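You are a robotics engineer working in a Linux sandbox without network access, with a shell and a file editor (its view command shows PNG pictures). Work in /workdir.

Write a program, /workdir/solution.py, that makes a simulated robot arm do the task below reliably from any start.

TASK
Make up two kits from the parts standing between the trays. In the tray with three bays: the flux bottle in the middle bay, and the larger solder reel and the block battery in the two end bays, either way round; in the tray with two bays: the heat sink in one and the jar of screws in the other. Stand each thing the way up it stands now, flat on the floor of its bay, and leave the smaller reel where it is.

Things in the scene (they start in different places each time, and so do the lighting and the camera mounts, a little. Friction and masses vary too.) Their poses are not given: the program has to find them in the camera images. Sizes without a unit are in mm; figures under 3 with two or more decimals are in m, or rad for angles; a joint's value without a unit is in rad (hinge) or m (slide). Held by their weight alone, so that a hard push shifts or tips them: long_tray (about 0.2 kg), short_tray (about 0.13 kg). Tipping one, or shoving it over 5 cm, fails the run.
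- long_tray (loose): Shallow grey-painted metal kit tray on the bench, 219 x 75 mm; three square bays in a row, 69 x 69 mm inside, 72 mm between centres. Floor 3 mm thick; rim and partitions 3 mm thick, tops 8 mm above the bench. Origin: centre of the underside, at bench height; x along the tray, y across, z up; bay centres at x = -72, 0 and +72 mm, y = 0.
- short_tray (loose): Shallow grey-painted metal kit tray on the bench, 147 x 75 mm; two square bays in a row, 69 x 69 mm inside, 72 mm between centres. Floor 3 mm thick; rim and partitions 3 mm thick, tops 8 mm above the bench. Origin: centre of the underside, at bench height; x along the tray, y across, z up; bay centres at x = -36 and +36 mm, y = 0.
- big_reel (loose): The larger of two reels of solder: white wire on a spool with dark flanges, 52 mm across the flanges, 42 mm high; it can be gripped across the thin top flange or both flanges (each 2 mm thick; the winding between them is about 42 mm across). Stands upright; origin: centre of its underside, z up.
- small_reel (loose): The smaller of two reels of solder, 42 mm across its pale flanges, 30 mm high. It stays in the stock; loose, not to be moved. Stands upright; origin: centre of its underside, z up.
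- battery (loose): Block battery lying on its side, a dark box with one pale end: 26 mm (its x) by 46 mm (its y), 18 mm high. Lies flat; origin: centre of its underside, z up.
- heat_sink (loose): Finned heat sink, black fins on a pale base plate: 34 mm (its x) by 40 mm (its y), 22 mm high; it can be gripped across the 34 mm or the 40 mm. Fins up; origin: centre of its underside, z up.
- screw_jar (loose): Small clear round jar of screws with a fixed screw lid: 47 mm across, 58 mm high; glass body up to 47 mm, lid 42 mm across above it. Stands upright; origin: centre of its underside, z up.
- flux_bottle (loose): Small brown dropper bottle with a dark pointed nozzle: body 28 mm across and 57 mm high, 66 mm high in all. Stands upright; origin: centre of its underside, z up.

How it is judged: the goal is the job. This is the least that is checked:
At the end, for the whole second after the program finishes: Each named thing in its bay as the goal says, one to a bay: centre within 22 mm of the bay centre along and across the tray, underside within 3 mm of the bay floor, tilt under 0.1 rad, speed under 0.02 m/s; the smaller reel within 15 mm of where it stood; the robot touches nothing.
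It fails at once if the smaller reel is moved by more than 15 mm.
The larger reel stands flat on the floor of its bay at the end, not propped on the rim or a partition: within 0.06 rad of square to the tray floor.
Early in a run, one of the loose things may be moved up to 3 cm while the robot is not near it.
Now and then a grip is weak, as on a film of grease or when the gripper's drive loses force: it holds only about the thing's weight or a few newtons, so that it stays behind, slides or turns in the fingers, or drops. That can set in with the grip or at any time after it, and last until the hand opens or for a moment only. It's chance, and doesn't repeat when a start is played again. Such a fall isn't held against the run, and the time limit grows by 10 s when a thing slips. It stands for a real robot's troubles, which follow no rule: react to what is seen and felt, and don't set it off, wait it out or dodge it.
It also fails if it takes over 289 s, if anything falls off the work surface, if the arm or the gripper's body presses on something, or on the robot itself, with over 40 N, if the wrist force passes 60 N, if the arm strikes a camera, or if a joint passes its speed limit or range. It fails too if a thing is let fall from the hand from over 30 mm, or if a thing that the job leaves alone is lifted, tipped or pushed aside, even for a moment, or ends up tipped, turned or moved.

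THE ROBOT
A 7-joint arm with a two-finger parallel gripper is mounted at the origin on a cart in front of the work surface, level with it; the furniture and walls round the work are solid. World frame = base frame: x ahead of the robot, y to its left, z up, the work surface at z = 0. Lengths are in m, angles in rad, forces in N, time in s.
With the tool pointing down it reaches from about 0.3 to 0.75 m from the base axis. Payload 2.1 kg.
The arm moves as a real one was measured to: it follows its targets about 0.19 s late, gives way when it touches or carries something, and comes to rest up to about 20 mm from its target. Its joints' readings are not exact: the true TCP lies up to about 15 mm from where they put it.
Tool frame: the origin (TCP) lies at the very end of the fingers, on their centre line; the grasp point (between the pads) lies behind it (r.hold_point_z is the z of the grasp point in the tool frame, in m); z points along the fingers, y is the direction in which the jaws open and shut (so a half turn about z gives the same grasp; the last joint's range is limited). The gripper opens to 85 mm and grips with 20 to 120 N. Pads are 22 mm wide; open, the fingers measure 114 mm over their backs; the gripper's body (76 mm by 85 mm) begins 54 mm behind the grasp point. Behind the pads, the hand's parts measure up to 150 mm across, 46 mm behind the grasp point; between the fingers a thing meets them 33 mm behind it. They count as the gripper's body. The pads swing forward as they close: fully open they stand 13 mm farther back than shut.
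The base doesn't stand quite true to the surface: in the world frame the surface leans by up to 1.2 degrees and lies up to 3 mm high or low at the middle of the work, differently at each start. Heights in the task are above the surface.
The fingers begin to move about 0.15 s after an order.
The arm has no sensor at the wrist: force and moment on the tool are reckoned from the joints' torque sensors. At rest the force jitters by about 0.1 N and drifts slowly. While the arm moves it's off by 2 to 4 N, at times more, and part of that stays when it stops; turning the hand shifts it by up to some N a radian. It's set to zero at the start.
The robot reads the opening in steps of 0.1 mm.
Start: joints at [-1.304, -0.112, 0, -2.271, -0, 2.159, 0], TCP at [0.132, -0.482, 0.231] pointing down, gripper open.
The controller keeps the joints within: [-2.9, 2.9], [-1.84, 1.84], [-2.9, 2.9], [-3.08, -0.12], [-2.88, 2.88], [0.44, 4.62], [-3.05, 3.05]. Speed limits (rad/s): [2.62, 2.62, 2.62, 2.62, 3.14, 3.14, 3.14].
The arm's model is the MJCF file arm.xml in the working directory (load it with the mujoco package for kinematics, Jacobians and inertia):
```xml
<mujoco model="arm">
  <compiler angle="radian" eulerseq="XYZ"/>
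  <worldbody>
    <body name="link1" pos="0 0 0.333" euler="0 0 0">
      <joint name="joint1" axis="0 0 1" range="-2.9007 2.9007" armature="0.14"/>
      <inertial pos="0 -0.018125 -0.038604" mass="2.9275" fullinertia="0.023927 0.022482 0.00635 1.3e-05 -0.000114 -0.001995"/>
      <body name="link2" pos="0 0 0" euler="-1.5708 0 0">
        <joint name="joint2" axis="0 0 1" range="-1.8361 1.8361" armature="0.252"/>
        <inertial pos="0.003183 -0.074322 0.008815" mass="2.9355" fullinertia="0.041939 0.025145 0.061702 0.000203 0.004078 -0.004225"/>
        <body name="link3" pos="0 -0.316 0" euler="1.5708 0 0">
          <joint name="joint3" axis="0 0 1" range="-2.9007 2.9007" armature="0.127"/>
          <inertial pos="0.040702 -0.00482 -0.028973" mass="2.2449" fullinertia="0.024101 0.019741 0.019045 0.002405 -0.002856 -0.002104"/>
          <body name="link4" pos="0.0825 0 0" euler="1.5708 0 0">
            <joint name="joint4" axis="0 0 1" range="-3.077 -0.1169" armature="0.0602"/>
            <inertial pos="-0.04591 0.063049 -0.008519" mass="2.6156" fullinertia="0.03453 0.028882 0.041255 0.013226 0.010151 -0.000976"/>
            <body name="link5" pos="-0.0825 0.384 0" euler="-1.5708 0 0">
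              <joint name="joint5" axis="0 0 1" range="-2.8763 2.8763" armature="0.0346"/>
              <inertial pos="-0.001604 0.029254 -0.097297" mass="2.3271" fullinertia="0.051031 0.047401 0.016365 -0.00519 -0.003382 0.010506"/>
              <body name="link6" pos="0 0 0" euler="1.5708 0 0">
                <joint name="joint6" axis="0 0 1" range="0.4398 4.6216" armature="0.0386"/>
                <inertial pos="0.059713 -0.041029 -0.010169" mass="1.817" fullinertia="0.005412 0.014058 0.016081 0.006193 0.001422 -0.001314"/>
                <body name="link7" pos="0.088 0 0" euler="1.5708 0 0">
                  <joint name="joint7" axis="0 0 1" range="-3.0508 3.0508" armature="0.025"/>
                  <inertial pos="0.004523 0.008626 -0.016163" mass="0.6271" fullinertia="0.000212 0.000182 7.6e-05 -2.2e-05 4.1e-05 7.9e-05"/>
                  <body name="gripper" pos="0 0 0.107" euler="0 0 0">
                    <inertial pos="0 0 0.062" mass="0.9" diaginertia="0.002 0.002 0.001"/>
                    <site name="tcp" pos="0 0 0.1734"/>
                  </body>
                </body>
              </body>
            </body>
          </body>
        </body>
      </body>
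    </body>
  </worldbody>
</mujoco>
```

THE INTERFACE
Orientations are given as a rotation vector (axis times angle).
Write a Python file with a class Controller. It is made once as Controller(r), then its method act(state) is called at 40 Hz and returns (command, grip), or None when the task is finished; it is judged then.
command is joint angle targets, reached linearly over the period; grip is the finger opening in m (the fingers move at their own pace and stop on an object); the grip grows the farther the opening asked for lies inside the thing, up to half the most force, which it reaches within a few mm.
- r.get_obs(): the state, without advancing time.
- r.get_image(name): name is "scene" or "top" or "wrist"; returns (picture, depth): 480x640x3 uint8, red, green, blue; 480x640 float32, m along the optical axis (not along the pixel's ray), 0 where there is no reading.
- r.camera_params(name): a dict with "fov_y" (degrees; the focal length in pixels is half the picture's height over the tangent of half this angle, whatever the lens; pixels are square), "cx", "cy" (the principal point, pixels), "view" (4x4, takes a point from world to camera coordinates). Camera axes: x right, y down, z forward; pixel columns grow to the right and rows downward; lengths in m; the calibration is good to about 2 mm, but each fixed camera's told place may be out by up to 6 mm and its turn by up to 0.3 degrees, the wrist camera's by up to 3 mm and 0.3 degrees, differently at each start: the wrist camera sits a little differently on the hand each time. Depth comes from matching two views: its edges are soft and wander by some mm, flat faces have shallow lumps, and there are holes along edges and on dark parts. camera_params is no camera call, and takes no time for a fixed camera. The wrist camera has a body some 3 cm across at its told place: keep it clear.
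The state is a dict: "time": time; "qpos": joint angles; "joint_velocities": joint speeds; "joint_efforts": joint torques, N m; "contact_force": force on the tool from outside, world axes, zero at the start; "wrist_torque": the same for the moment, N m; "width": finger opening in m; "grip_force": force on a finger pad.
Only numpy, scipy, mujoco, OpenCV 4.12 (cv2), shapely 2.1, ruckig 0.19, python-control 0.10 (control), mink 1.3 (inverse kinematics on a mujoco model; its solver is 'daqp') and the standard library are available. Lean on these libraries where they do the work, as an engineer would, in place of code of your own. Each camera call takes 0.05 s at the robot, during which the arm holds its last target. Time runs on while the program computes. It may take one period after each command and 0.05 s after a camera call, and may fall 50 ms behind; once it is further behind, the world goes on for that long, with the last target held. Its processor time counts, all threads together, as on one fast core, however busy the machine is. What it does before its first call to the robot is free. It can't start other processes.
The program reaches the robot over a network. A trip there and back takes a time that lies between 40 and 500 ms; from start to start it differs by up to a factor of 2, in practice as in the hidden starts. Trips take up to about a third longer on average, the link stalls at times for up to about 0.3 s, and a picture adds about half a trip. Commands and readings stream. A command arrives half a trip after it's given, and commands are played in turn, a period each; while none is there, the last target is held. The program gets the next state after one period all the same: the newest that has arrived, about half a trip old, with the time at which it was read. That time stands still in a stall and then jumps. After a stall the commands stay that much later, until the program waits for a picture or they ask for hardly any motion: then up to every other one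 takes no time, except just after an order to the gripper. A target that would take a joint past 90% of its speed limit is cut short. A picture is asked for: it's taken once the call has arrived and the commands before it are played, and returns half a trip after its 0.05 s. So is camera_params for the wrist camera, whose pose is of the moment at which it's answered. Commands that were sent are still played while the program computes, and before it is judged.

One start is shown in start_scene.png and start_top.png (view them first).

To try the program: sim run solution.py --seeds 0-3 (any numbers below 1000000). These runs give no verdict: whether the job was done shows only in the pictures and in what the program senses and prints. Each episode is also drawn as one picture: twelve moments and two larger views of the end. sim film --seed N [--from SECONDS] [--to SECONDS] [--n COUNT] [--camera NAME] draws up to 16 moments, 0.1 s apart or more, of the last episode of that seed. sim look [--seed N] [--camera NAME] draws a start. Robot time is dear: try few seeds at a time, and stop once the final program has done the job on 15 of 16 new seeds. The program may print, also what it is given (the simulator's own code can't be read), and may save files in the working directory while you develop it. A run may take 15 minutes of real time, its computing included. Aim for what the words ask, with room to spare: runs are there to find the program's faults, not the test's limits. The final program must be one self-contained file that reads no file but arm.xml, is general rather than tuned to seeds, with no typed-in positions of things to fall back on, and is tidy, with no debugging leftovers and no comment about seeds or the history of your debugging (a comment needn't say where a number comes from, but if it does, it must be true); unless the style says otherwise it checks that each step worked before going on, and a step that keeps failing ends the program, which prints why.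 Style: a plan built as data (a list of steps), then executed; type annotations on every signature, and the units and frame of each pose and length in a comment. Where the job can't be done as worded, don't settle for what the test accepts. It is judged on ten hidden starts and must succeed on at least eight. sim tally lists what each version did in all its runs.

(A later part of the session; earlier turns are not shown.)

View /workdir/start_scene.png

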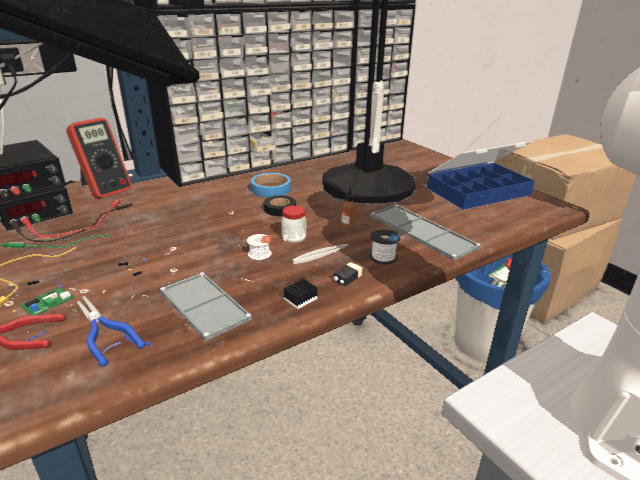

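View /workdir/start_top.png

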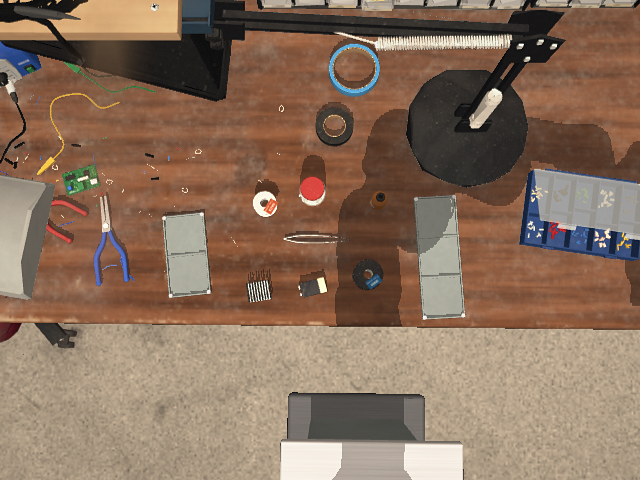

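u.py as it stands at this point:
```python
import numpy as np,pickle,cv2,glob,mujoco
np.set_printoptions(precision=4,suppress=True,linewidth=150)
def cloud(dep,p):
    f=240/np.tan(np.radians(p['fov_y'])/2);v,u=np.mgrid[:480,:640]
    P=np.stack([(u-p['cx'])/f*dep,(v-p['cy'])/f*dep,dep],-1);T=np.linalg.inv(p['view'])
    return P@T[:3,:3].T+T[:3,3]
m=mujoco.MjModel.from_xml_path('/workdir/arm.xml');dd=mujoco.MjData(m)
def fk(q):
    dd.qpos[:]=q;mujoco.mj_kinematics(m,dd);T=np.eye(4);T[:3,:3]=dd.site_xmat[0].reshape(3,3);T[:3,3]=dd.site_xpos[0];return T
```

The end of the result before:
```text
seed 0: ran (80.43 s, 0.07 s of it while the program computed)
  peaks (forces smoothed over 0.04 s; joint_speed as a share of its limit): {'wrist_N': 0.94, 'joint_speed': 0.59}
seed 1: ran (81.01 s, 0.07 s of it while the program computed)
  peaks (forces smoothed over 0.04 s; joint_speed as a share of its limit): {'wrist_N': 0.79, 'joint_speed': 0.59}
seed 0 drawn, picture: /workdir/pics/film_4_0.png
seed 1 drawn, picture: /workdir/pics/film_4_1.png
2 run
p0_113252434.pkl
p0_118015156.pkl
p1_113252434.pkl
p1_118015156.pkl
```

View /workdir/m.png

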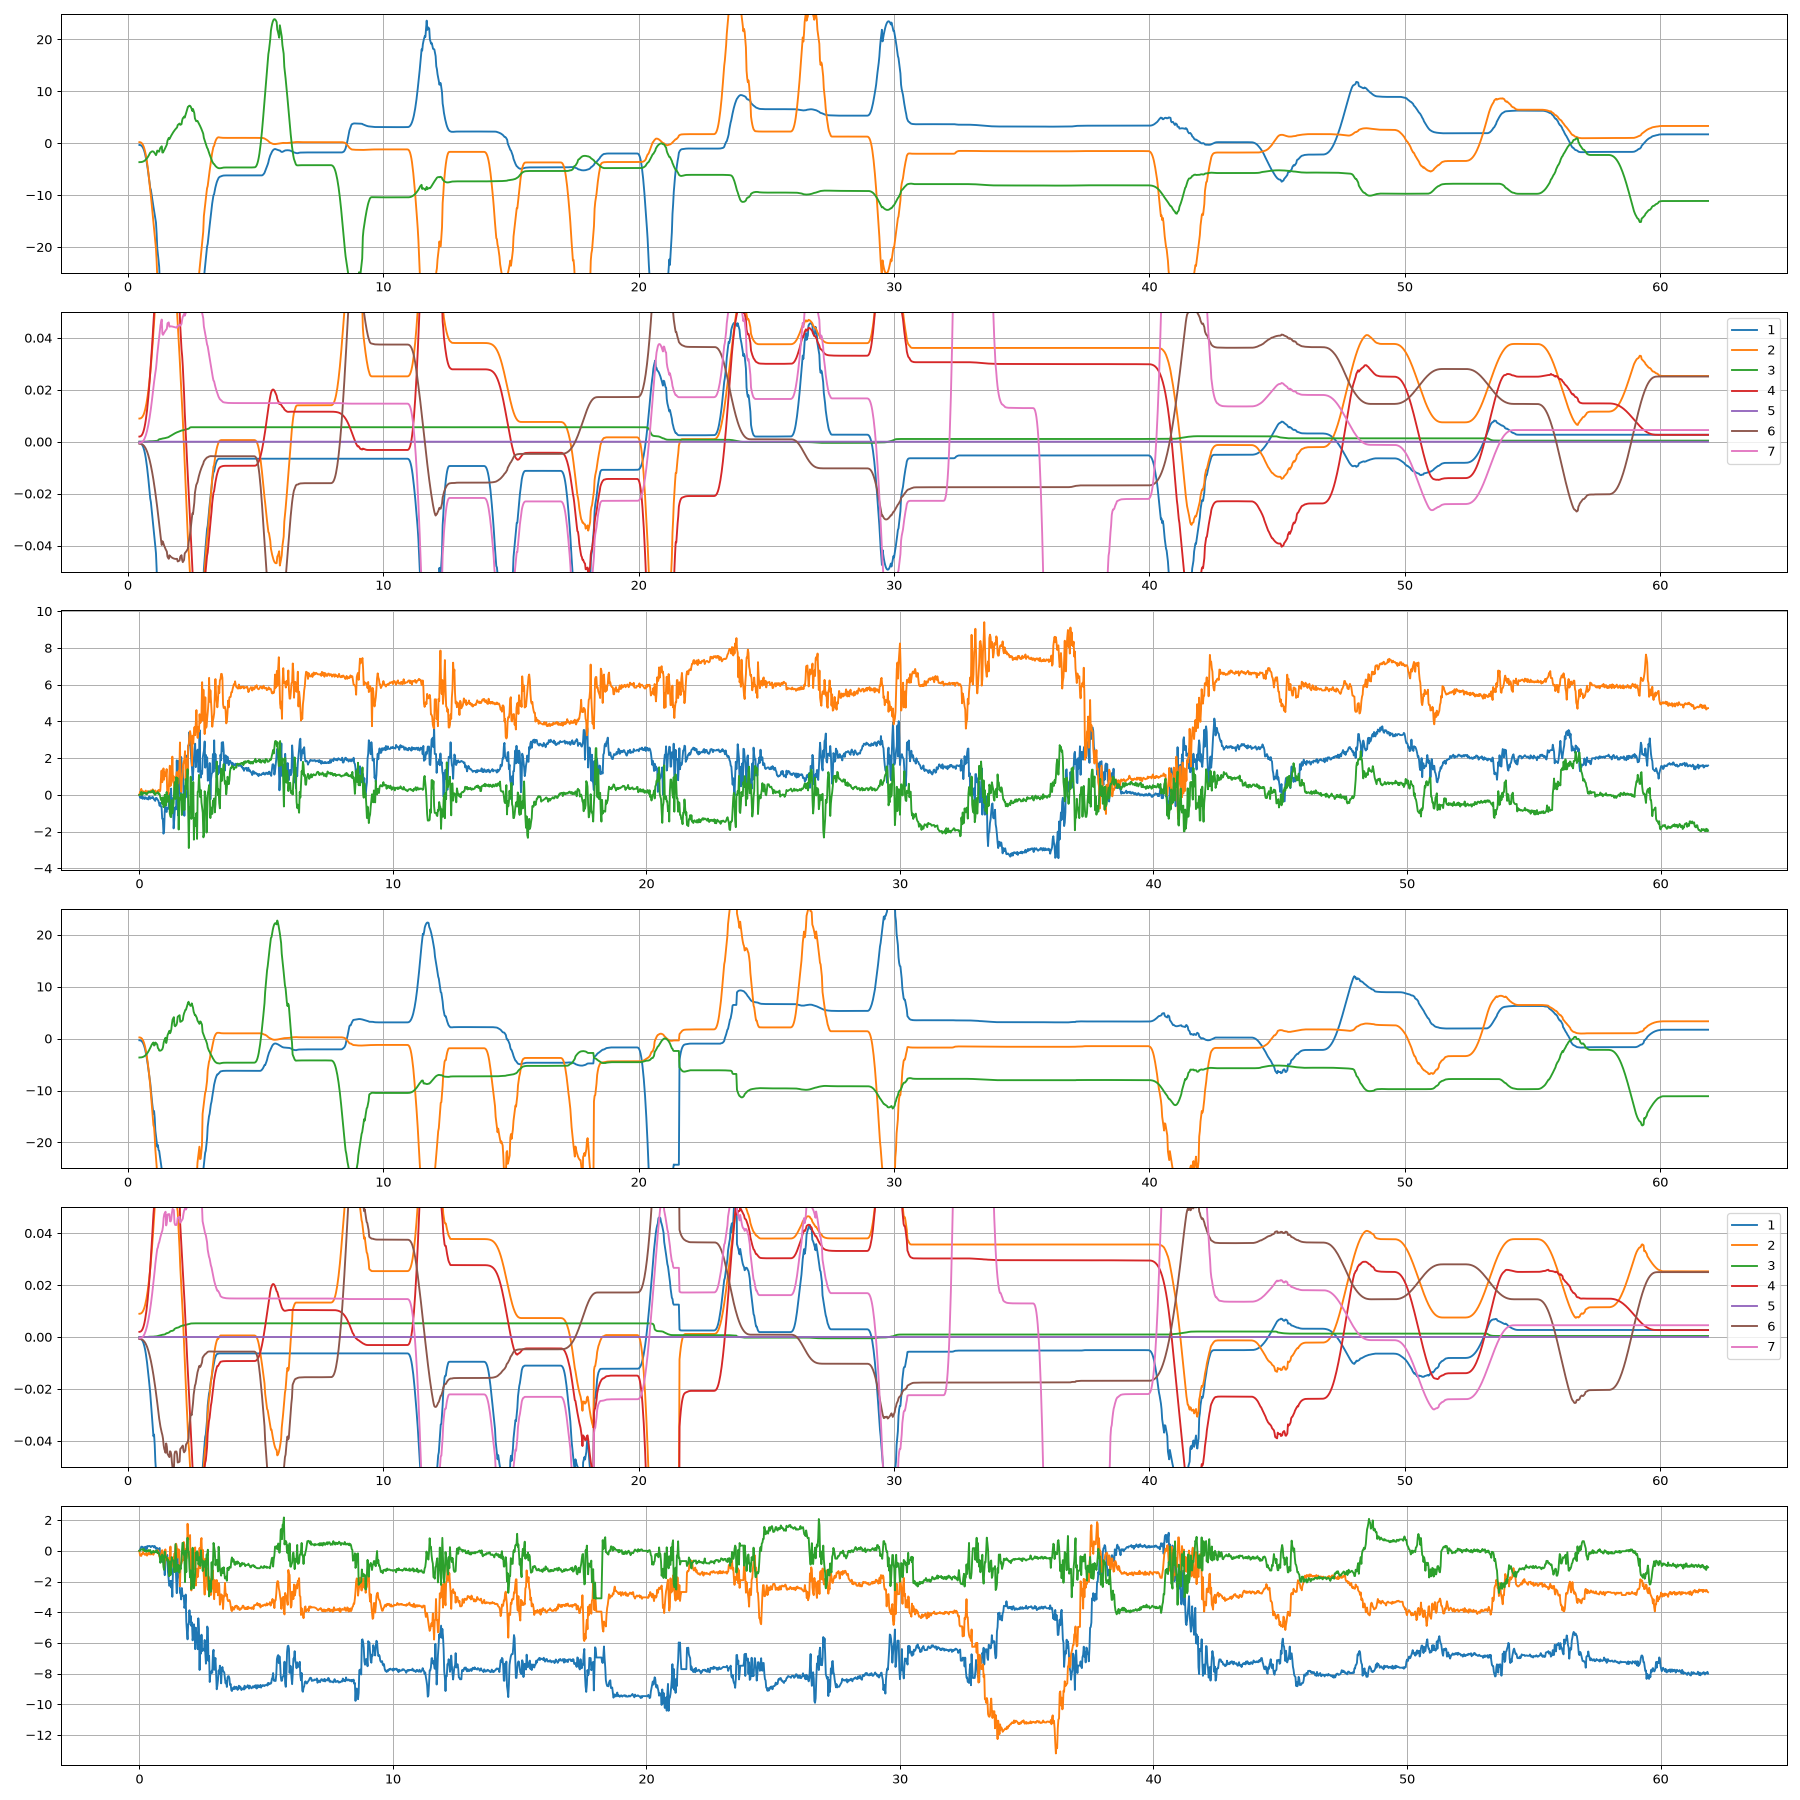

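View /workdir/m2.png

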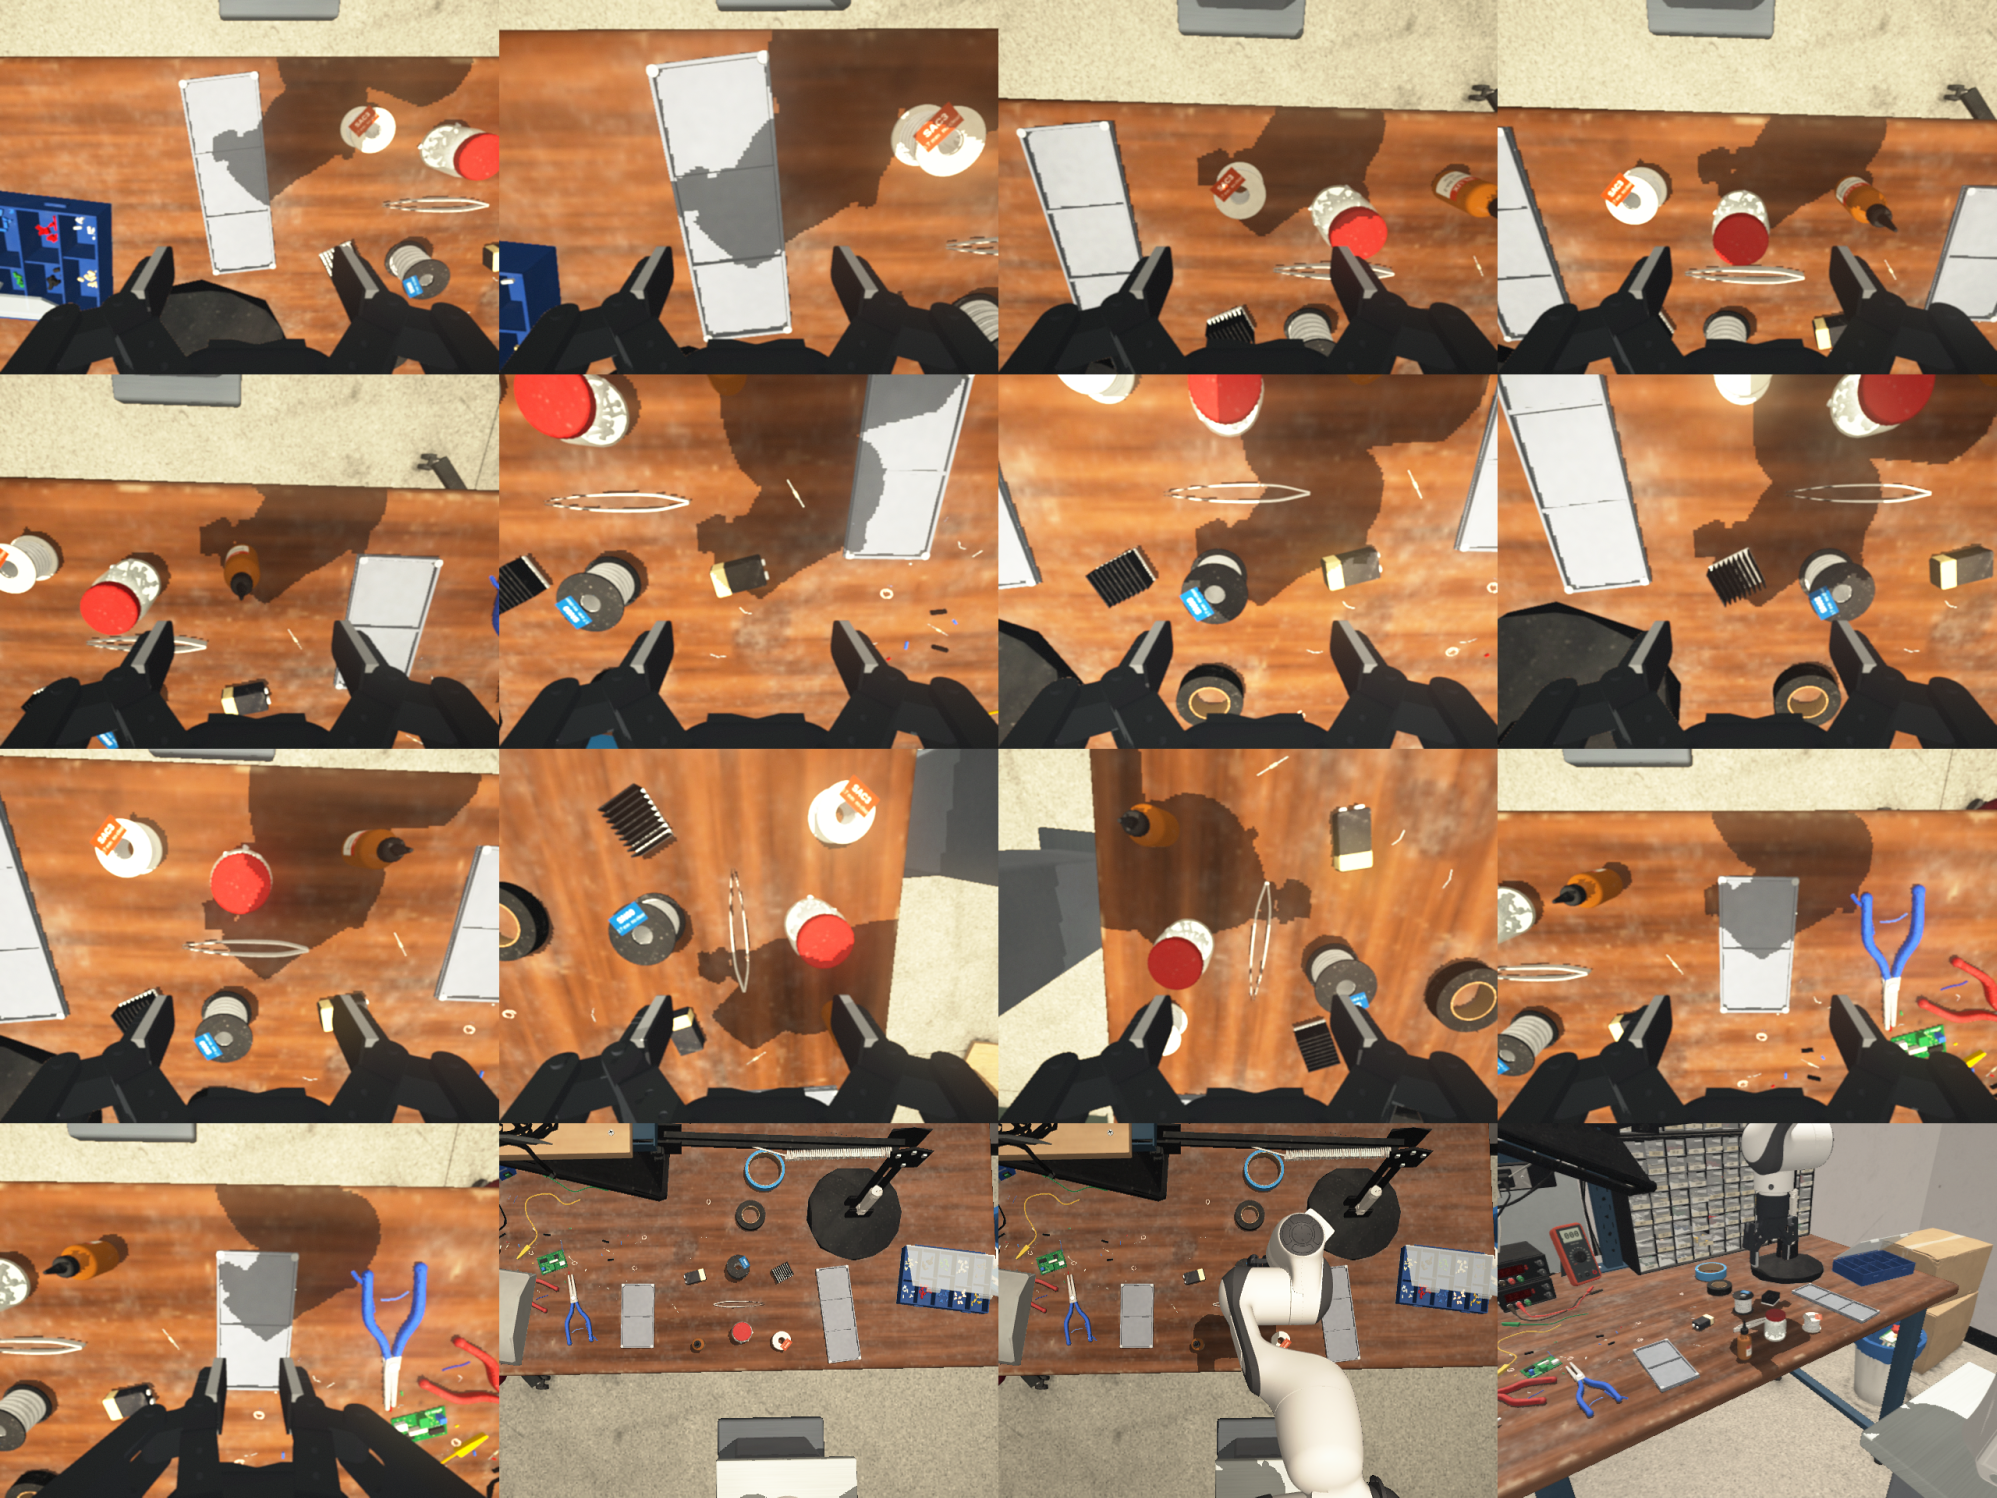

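```bash
cd /workdir; cat > id.py <<'E'
from u import *
from scipy.optimize import least_squares
from scipy.ndimage import gaussian_filter1d as G
import matplotlib.pyplot as plt
def jac(q):
    dd.qpos[:]=q;mujoco.mj_forward(m,dd);J=np.zeros((6,7));mujoco.mj_jacSite(m,dd,J[:3],J[3:],0);M=np.zeros((7,7));
    for i in range(7): mujoco.mj_mulM(m,dd,M[i],np.eye(7)[i])
    return J,M
fig,ax=plt.subplots(7,2,figsize=(20,20))
for k,f in enumerate(sorted(glob.glob('d/p1*'))):
    log,ims=pickle.load(open(f,'rb'))
    qc=np.array([l[0] for l in log]);q=np.array([l[1]['qpos'] for l in log]);v=np.array([l[1]['joint_velocities'] for l in log])
    tt=np.array([l[1]['time'] for l in log]);print(np.round(np.diff(tt)[175:230]*40,1))
    JM=[jac(x) for x in q];J=np.array([a for a,b in JM]);M=np.array([b for a,b in JM]);a=G(v,2,axis=0,order=1)*40
    vs=G(v,2,axis=0)
    s=np.zeros_like(v)
    for i in range(1,len(v)): s[i]=np.where(abs(vs[i])>.003,np.sign(vs[i]),s[i-1])
    rest=[i for i in range(60,len(q)-1) if np.all(qc[i]==qc[i-30]) and np.any(qc[i+1]!=qc[i])]
    mv=np.array([abs(q[i]-q[i-70])>.002 for i in rest])
    Kq=np.array([40,30,50,25,35,25,10.])
    def tau(x,e,J): return e*Kq+np.einsum('nij,ni->nj',J,np.einsum('nij,nj->ni',J,e)*np.repeat(x[:2],3))
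    def res(x): return ((tau(x,(qc-q)[rest],J[rest])-x[2:9]*s[rest]-x[9:16])/ (Kq+x[0]*.1+x[1]))[mv]
    r=least_squares(res,np.r_[400,15,np.ones(7)*.5,np.zeros(7)],loss='soft_l1',f_scale=.001);print(r.x,np.std(r.fun))
    D=20
    T=tau([400,15],qc[:-D]-q[D:],J[D:])
    slow=(abs(vs[D:]).max(1)<.12)
    for j in range(7):
        ax[j,0].plot(vs[D:][slow,j],T[slow,j],'.',ms=2);ax[j,1].plot(T[:,j]);ax[j,1].set_ylim(-4,4) if j<4 else ax[j,1].set_ylim(-1.5,1.5);ax[j,1].grid(True);ax[j,0].grid(True)
plt.tight_layout();plt.savefig('m.png',dpi=90)
fig,ax=plt.subplots(4,3,figsize=(21,20));ax=ax.ravel()
log,ims=pickle.load(open(sorted(glob.glob('d/p1*'))[0],'rb'))
W=[i for i in ims if i[0]=='wrist'][2:]
for a,i in zip(ax,W):
    z=np.where(i[2]>0,cloud(i[2],i[3])[...,2],np.nan);z0=np.nanmedian(z[abs(z)<.03]);a.imshow(z-z0,vmin=-.01,vmax=.07,cmap='turbo');a.set_title(z0)
    print((np.linalg.inv(fk(i[4]['qpos']))@np.linalg.inv(i[3]['view']))[:3].ravel())
plt.tight_layout();plt.savefig('m2.png',dpi=90)
E
python id.py
```

View /workdir/m.png

View /workdir/m2.png

```text
[ 1.   1.   1.   0.7  1.  46.3  1.   3.3  1.   0.3  1.   1.   2.   1.   1.   0.3  1.   1.   1.   1.   1.   1.   1.7  1.   1.   0.3  0.3  1.   1.
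  2.   1.   1.   0.7  1.   1.   1.   1.   1.   1.   1.3  1.   1.   1.   1.   1.   1.3  1.   1.   0.7  1.   1.   1.   1.   1.   1. ]
[ 165.6029    3.2666    0.3668    0.5723 1621.3562    0.7336  213.6485    0.6896    0.2455    0.1251   -1.1611  -43.1302    0.2289    0.
   -0.1602    0.0388] 0.0031565815346704836
[ 0.7  1.   1.   0.7  1.  44.7  1.   1.   1.   1.   1.   0.7  1.   1.   0.3  0.7  1.   1.   2.3  1.   0.3  1.   1.   1.   1.3  1.   1.   1.3  1.
  1.   1.   1.   1.   1.3  1.   1.   1.   1.   1.   0.   1.   1.   1.   1.3  1.   1.   1.   1.   1.   1.3  1.   1.   1.   1.   1. ]
[  162.5466     3.6712     0.3653     0.5716 -1187.76       0.7235 -1596.0422     0.6959     0.2528     0.1267    -1.1453     3.5647     0.2272
    -0.        -0.1618     0.0403] 0.0032666340994822064
[ 0.0004  0.9456  0.3252 -0.0842 -1.      0.0004  0.0001  0.0048 -0.0001 -0.3252  0.9456 -0.1414]
[ 0.0004  0.9456  0.3252 -0.0842 -1.      0.0004  0.0001  0.0048 -0.0001 -0.3252  0.9456 -0.1414]
[ 0.0004  0.9456  0.3252 -0.0842 -1.      0.0004  0.0001  0.0048 -0.0001 -0.3252  0.9456 -0.1414]
[ 0.0004  0.9456  0.3252 -0.0842 -1.      0.0004  0.0001  0.0048 -0.0001 -0.3252  0.9456 -0.1414]
[ 0.0004  0.9456  0.3252 -0.0842 -1.      0.0004  0.0001  0.0048 -0.0001 -0.3252  0.9456 -0.1414]
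[ 0.0004  0.9456  0.3252 -0.0842 -1.      0.0004  0.0001  0.0048 -0.0001 -0.3252  0.9456 -0.1414]
[ 0.0004  0.9456  0.3252 -0.0842 -1.      0.0004  0.0001  0.0048 -0.0001 -0.3252  0.9456 -0.1414]
[ 0.0004  0.9456  0.3252 -0.0842 -1.      0.0004  0.0001  0.0048 -0.0001 -0.3252  0.9456 -0.1414]
[ 0.0004  0.9456  0.3252 -0.0842 -1.      0.0004  0.0001  0.0048 -0.0001 -0.3252  0.9456 -0.1414]
[ 0.0004  0.9456  0.3252 -0.0842 -1.      0.0004  0.0001  0.0048 -0.0001 -0.3252  0.9456 -0.1413]
[ 0.0004  0.9456  0.3252 -0.0842 -1.      0.0004  0.0001  0.0048 -0.0001 -0.3252  0.9456 -0.1414]
[ 0.0004  0.9456  0.3252 -0.0842 -1.      0.0004  0.0001  0.0048 -0.0001 -0.3252  0.9456 -0.1414]
```

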